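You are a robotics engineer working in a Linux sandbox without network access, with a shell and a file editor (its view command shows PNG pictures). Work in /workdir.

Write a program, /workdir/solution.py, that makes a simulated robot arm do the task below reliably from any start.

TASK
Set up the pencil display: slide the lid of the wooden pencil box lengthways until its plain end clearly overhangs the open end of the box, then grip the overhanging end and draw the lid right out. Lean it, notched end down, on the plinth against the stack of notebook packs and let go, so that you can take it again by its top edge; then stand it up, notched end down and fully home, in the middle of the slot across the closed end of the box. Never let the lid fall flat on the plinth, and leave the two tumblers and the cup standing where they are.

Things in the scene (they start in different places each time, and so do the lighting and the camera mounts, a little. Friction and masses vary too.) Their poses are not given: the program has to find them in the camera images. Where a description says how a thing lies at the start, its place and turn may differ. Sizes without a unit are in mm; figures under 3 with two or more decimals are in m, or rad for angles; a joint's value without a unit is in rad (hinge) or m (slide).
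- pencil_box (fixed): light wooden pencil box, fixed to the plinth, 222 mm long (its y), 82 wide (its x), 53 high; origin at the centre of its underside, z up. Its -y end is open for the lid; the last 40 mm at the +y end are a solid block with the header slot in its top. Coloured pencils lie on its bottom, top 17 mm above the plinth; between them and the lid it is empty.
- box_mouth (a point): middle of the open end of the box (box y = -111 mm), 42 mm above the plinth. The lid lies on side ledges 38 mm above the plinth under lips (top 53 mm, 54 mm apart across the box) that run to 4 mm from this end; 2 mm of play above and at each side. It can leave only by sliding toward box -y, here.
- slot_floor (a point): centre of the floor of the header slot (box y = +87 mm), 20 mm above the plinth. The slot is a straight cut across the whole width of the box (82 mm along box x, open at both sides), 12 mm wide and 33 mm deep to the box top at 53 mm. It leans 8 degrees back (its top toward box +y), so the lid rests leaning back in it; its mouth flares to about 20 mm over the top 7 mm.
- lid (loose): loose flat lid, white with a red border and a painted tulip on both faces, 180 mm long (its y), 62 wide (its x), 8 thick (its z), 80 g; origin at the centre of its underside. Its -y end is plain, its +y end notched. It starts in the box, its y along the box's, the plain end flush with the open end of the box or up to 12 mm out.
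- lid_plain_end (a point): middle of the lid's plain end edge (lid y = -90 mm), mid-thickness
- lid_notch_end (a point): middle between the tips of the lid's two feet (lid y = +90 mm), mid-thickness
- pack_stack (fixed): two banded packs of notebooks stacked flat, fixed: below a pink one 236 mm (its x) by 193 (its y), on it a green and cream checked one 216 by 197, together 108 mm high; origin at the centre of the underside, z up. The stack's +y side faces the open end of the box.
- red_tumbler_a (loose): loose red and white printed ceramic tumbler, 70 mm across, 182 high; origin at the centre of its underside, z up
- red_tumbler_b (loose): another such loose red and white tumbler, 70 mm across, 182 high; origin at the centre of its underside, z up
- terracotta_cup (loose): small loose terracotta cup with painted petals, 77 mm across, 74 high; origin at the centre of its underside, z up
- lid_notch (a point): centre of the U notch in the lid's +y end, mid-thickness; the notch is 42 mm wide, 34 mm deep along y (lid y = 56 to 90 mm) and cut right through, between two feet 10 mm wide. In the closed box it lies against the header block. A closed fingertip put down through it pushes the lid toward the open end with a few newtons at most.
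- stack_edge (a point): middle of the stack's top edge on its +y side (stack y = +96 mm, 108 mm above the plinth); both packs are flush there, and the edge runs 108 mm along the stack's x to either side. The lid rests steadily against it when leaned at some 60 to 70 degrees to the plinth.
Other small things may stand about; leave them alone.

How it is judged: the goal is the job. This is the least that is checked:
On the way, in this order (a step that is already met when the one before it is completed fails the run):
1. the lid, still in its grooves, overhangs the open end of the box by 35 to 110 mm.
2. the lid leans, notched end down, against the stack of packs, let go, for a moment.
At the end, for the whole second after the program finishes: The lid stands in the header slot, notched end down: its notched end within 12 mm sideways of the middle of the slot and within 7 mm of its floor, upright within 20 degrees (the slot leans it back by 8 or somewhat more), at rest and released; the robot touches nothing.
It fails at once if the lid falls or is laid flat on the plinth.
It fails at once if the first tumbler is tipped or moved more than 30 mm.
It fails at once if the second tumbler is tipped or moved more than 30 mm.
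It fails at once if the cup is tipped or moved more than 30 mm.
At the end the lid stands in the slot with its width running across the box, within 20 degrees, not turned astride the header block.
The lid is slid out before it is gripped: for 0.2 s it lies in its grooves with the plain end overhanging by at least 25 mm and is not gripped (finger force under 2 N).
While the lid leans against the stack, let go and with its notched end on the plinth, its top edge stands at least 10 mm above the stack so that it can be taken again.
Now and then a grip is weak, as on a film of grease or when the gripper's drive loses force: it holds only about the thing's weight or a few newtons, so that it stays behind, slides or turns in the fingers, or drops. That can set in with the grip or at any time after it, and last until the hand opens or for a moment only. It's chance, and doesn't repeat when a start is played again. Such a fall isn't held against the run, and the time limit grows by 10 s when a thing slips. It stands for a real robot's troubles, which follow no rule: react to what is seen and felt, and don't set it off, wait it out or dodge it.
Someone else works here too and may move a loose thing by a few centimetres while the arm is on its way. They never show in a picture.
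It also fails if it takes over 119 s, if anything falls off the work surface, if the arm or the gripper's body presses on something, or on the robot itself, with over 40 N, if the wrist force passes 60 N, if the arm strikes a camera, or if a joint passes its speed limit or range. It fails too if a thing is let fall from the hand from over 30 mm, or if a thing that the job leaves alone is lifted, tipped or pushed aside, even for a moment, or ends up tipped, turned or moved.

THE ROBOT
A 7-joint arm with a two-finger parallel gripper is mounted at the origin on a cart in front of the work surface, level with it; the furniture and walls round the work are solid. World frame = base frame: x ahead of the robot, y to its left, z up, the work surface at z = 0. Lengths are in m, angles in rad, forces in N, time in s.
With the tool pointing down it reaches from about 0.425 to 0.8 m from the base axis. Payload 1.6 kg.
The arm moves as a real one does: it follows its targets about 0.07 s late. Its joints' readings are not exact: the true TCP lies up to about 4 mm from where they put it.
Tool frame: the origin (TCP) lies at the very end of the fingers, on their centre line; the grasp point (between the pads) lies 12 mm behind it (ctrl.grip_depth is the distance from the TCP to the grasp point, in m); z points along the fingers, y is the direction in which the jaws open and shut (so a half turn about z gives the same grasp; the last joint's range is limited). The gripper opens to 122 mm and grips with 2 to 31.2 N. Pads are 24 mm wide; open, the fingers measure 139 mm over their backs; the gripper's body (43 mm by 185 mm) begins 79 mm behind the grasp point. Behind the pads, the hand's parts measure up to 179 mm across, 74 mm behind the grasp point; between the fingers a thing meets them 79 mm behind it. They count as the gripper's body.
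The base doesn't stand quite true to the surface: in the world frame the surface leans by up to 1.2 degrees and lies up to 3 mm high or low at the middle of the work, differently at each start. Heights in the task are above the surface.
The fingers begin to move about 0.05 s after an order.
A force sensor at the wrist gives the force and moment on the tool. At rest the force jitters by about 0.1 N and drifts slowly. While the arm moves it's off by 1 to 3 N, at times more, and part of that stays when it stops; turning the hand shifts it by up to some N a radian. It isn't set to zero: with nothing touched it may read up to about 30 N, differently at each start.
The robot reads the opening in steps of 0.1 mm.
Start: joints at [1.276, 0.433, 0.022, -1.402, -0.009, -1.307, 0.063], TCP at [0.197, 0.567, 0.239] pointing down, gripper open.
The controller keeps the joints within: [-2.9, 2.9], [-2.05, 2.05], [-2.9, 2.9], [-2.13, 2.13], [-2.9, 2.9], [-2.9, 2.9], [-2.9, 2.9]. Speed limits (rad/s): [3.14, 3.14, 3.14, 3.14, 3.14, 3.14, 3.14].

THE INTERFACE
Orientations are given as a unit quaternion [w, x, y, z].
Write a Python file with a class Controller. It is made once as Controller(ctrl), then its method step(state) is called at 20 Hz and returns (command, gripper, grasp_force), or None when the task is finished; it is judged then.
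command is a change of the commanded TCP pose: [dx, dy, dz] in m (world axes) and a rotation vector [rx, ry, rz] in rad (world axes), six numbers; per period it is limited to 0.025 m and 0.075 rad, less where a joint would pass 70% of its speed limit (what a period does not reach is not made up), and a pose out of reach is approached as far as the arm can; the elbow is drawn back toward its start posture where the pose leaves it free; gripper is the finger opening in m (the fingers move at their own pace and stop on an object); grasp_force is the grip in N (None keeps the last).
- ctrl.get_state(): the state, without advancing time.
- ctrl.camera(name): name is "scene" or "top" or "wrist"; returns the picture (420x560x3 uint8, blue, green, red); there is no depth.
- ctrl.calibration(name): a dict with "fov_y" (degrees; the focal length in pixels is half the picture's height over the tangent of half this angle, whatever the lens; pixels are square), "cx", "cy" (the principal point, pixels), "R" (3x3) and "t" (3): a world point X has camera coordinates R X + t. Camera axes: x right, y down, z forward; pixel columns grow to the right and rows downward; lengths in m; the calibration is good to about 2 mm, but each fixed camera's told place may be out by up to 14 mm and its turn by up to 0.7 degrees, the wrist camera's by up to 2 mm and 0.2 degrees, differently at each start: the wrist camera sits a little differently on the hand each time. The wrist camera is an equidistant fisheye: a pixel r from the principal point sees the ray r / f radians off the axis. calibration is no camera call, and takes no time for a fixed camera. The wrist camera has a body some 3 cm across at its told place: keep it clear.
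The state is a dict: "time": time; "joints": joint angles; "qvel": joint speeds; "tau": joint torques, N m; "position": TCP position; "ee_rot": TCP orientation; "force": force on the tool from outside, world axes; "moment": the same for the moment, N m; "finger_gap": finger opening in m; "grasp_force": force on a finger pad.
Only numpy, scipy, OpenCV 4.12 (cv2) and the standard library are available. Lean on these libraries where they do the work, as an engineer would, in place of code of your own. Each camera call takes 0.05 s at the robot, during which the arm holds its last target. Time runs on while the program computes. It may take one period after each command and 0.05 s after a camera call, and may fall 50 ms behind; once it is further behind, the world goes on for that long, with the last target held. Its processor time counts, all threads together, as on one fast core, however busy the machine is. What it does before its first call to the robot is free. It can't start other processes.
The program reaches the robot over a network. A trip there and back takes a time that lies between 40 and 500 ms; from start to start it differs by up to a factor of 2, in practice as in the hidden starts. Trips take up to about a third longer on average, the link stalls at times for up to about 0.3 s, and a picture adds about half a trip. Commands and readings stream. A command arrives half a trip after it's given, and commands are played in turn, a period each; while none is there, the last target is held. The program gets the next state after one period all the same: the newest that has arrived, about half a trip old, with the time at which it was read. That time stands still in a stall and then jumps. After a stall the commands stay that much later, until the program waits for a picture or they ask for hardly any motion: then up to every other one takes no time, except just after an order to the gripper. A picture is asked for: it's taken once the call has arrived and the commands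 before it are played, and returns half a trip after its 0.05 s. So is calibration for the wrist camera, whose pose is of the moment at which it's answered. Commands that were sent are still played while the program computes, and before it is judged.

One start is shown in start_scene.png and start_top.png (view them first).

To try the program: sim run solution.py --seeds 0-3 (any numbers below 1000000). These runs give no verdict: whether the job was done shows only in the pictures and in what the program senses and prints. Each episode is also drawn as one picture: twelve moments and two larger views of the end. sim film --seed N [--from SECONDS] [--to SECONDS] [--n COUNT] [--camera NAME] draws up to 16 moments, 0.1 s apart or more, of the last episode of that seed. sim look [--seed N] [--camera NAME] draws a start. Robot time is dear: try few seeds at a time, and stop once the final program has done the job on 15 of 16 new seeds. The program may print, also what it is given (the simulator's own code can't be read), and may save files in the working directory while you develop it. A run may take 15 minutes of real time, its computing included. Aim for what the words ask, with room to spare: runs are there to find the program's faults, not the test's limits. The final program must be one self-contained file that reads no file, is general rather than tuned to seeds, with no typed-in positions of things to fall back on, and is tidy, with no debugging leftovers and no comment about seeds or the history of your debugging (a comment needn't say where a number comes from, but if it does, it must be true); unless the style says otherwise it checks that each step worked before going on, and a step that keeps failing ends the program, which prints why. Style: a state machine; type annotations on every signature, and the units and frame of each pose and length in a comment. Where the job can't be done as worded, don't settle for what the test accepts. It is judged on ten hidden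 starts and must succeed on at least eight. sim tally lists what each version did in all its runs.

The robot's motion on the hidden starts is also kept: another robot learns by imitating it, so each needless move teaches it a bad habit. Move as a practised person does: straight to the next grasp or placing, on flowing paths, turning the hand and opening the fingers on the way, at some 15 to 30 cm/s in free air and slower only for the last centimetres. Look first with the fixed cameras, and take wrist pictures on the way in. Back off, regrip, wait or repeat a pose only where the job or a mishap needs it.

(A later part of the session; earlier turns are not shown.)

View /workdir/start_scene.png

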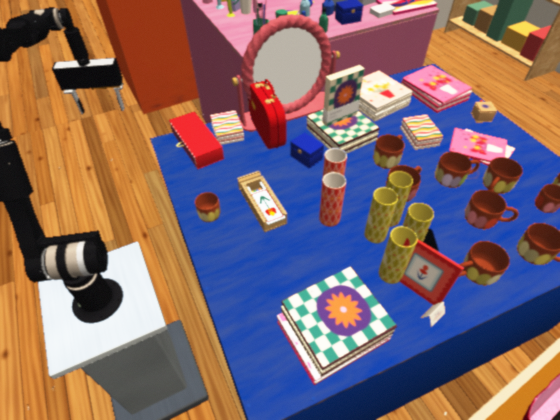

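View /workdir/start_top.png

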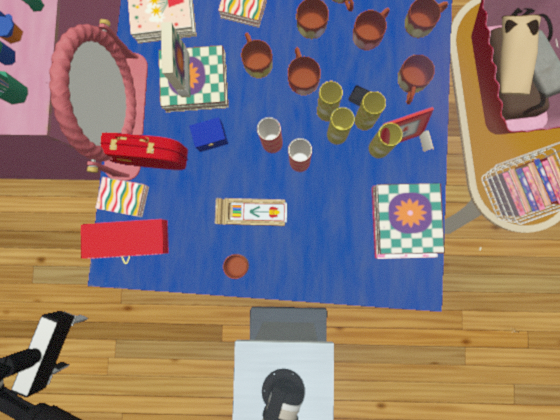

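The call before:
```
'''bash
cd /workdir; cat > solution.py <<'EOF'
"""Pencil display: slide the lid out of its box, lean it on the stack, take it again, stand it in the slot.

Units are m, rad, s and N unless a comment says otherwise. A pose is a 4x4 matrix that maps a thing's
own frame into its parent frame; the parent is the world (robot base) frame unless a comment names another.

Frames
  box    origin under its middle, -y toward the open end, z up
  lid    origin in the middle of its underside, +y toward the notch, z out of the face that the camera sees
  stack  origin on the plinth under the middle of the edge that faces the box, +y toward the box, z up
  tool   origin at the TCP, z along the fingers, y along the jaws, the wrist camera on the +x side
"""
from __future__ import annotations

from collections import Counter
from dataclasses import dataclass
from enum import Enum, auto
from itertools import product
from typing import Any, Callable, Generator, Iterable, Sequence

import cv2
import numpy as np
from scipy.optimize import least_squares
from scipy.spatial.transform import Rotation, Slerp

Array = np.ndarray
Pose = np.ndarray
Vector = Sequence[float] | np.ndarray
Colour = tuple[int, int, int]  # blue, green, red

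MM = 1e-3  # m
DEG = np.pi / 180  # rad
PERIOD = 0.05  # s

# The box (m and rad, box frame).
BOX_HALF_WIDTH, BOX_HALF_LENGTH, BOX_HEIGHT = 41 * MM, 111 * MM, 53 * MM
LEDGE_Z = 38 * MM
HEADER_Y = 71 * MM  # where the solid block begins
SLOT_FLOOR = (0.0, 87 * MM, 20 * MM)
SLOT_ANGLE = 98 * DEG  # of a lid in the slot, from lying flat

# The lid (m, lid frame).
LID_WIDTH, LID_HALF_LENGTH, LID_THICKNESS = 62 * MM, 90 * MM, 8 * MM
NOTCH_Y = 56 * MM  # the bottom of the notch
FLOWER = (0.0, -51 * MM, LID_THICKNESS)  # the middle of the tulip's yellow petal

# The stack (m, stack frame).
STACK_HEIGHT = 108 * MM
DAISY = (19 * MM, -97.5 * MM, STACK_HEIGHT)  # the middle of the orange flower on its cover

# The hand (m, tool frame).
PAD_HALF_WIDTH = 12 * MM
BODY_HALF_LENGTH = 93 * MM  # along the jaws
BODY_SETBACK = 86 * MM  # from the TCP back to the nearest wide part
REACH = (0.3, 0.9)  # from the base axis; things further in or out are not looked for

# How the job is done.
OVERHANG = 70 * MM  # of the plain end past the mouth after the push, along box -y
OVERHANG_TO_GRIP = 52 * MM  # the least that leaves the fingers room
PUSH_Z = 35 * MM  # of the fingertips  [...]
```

View /workdir/m.png

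```text
47 0.08 [629.46 268.6   -8.5 ] [  19.15 -404.53    3.79] 18 0
46 0.07 [613.88 140.48   2.  ] [  11.28 -399.67    5.1 ] 0 0
45 0.08 [510.17 257.55   7.5 ] [  -1.78 -406.58    0.76] 0 0
44 0.07 [470.05 219.76   9.5 ] [ -12.38 -398.08    5.68] 0 0
43 0.08 [526.15 170.68   7.5 ] [ -19.72 -398.51    5.45] 0 0
42 0.09 [534.53 201.29   2.  ] [  17.37 -418.96   -1.29] 0 0
41 0.08 [575.65 225.99   5.5 ] [   3.   -407.77    3.41] 0 0
40 0.08 [554.23 211.4  -11.5 ] [  -0.15 -407.31   -4.63] 0 0
39 0.09 [569.97 116.88  -3.5 ] [ -23.08 -383.58    2.31] 0 0
38 0.07 [586.76 134.35   3.  ] [   2.74 -405.51   -5.05] 0 0
37 0.08 [450.69 154.63   3.  ] [ -30.52 -410.12    3.77] 0 0
36 0.08 [498.27 100.43  -2.  ] [  19.32 -411.85   -2.25] 0 0
35 0.08 [505.84 105.63   7.5 ] [  20.64 -382.6     4.82] 0 0
34 0.06 [563.11 210.48   3.5 ] [  15.87 -402.87    5.18] 0 0
33 0.1 [469.05 133.17  -5.5 ] [   4.46 -411.96   -3.11] 0 0
32 0.07 [491.18 246.37  -3.5 ] [   7.24 -393.28   -2.99] 0 0
31 0.09 [507.8  219.01  -1.  ] [ -21.29 -375.8     0.71] 0 0
30 0.08 [611.32 194.51   0.  ] [ -15.54 -405.96   -2.34] 0 0
29 0.08 [528.72 128.28  -5.5 ] [ -14.46 -411.01    3.23] 0 0
28 0.07 [542.06 167.3   -9.5 ] [  27.91 -403.1    -1.87] 0 0
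27 0.08 [575.92 167.44  -6.5 ] [ -11.28 -403.15   -0.33] 0 0
26 0.08 [487.73 212.74   4.5 ] [ -20.01 -395.78   -0.14] 0 0
25 0.08 [598.65 221.43  -5.5 ] [  13.06 -407.08    3.99] 0 0
24 0.06 [655.43 208.47  -1.  ] [ -22.52 -395.37    2.62] 13 0
23 0.07 [577.05 280.67 -10.5 ] [ -14.45 -394.8    -1.17] 0 0
22 0.08 [537.74 249.72   2.  ] [  12.84 -418.74    1.01] 0 0
21 0.09 [593.51 208.86 -11.5 ] [ -13.18 -382.48   -2.8 ] 0 0
20 0.08 [548.05 267.68   0.  ] [  25.59 -386.52    2.52] 0 0
19 0.08 [650.87 212.13  -8.5 ] [ -11.37 -406.18    4.34] 2 0
18 0.09 [559.36 233.2   -8.5 ] [   0.73 -397.38   -2.77] 0 0
17 0.07 [522.6  137.15  -3.  ] [  13.87 -396.59   -2.49] 0 0
16 0.09 [547.6  226.11  -3.5 ] [  20.56 -410.22   -3.95] 0 0
15 0.08 [592.98 159.44 -10.5 ] [ -10.1  -405.72    3.56] 0 0
14 0.07 [563.55 192.26   7.5 ] [  14.19 -407.93    4.15] 0 0
13 0.07 [530.55 237.52  -4.5 ] [ -22.18 -390.07   -3.04] 0 0
12 0.09 [631.07 216.68  -9.5 ] [ -10.24 -376.38   -5.47] 0 0
11 0.08 [601.71 188.54 -11.  ] [ -15.26 -393.99   -1.9 ] 0 0
10 0.08 [618.14 157.81  -6.5 ] [   6.14 -395.62    3.67] 0 0
9 0.08 [562.11 199.35   4.5 ] [  19.59 -420.59    0.38] 0 0
8 0.08 [558.2 181.1   7.5] [  -6.67 -415.42   -3.07] 0 0
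7 0.07 [575.62 203.89  -5.5 ] [  19.   -402.19   -2.64] 0 0
6 0.08 [661.75 110.    -5.5 ] [   2.97 -393.53   -4.39] 0 0
5 0.08 [560.27 154.55  -4.5 ] [ -26.13 -411.99    1.99] 0 0
4 0.08 [568.97 243.89  -9.5 ] [ -15.87 -387.48    6.03] 0 0
3 0.08 [631.75 104.63   2.  ] [ -14.99 -389.74   -1.64] 0 0
2 0.08 [623.22 222.11  -7.5 ] [ -26.73 -408.84    0.04] 0 0
1 0.07 [517.21 167.51  10.5 ] [ -11.47 -403.56    2.38] 0 0
0 0.07 [604.94 149.01 -10.5 ] [  -0.69 -407.49    2.55] 9 0
1 0.46 0.76 0.84 [596.26 113.62  40.6   -0.59  -0.15 -12.14] [599.89 136.99   3.04  -0.01   0.2  -11.91] [  1.13 -23.62  37.56  -0.58  -0.36  -0.23] 0.04 0.01
2 0.53 0.54 0.69 [595.57 117.31  41.08  -0.59   0.91 -11.79] [599.35 140.77   3.17   0.08   0.25 -11.59] [  0.85 -23.69  37.94  -0.67   0.66  -0.2 ] 0.04 0.02
3 0.84 1.0 1.0 [596.13 116.64  40.15   1.22   0.28 -11.41] [599.87 139.45   2.6    0.43   0.01 -11.48] [  0.87 -22.82  37.72   0.79   0.27   0.08] 0.03 0.01
5 0.87 0.89 0.91 [598.35 121.4   41.48   1.36  -0.2  -11.19] [602.16 144.27   3.83   0.56  -0.23 -11.43] [  0.95 -22.79  37.87   0.8    0.03   0.24] 0.03 0.02
6 0.9 1.0 0.76 [595.09 117.8   42.65   1.7    0.33 -11.37] [599.27 140.42   5.53  -0.11  -0.12 -11.43] [  0.47 -23.07  37.08   1.82   0.45   0.06] 0.03 0.01
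0.7670618809870102 0.6380597014925373 [ 526.3  -263.27   -4.46   -0.34    0.2    -7.97] [ 530.   -251.53   -0.      0.      0.     -7.95]
0.8820093427861159 0.7276119402985075 [ 529.79 -259.84   -8.1    -0.72    0.51   -8.2 ] [ 530.   -251.53   -0.      0.      0.     -7.95]
```

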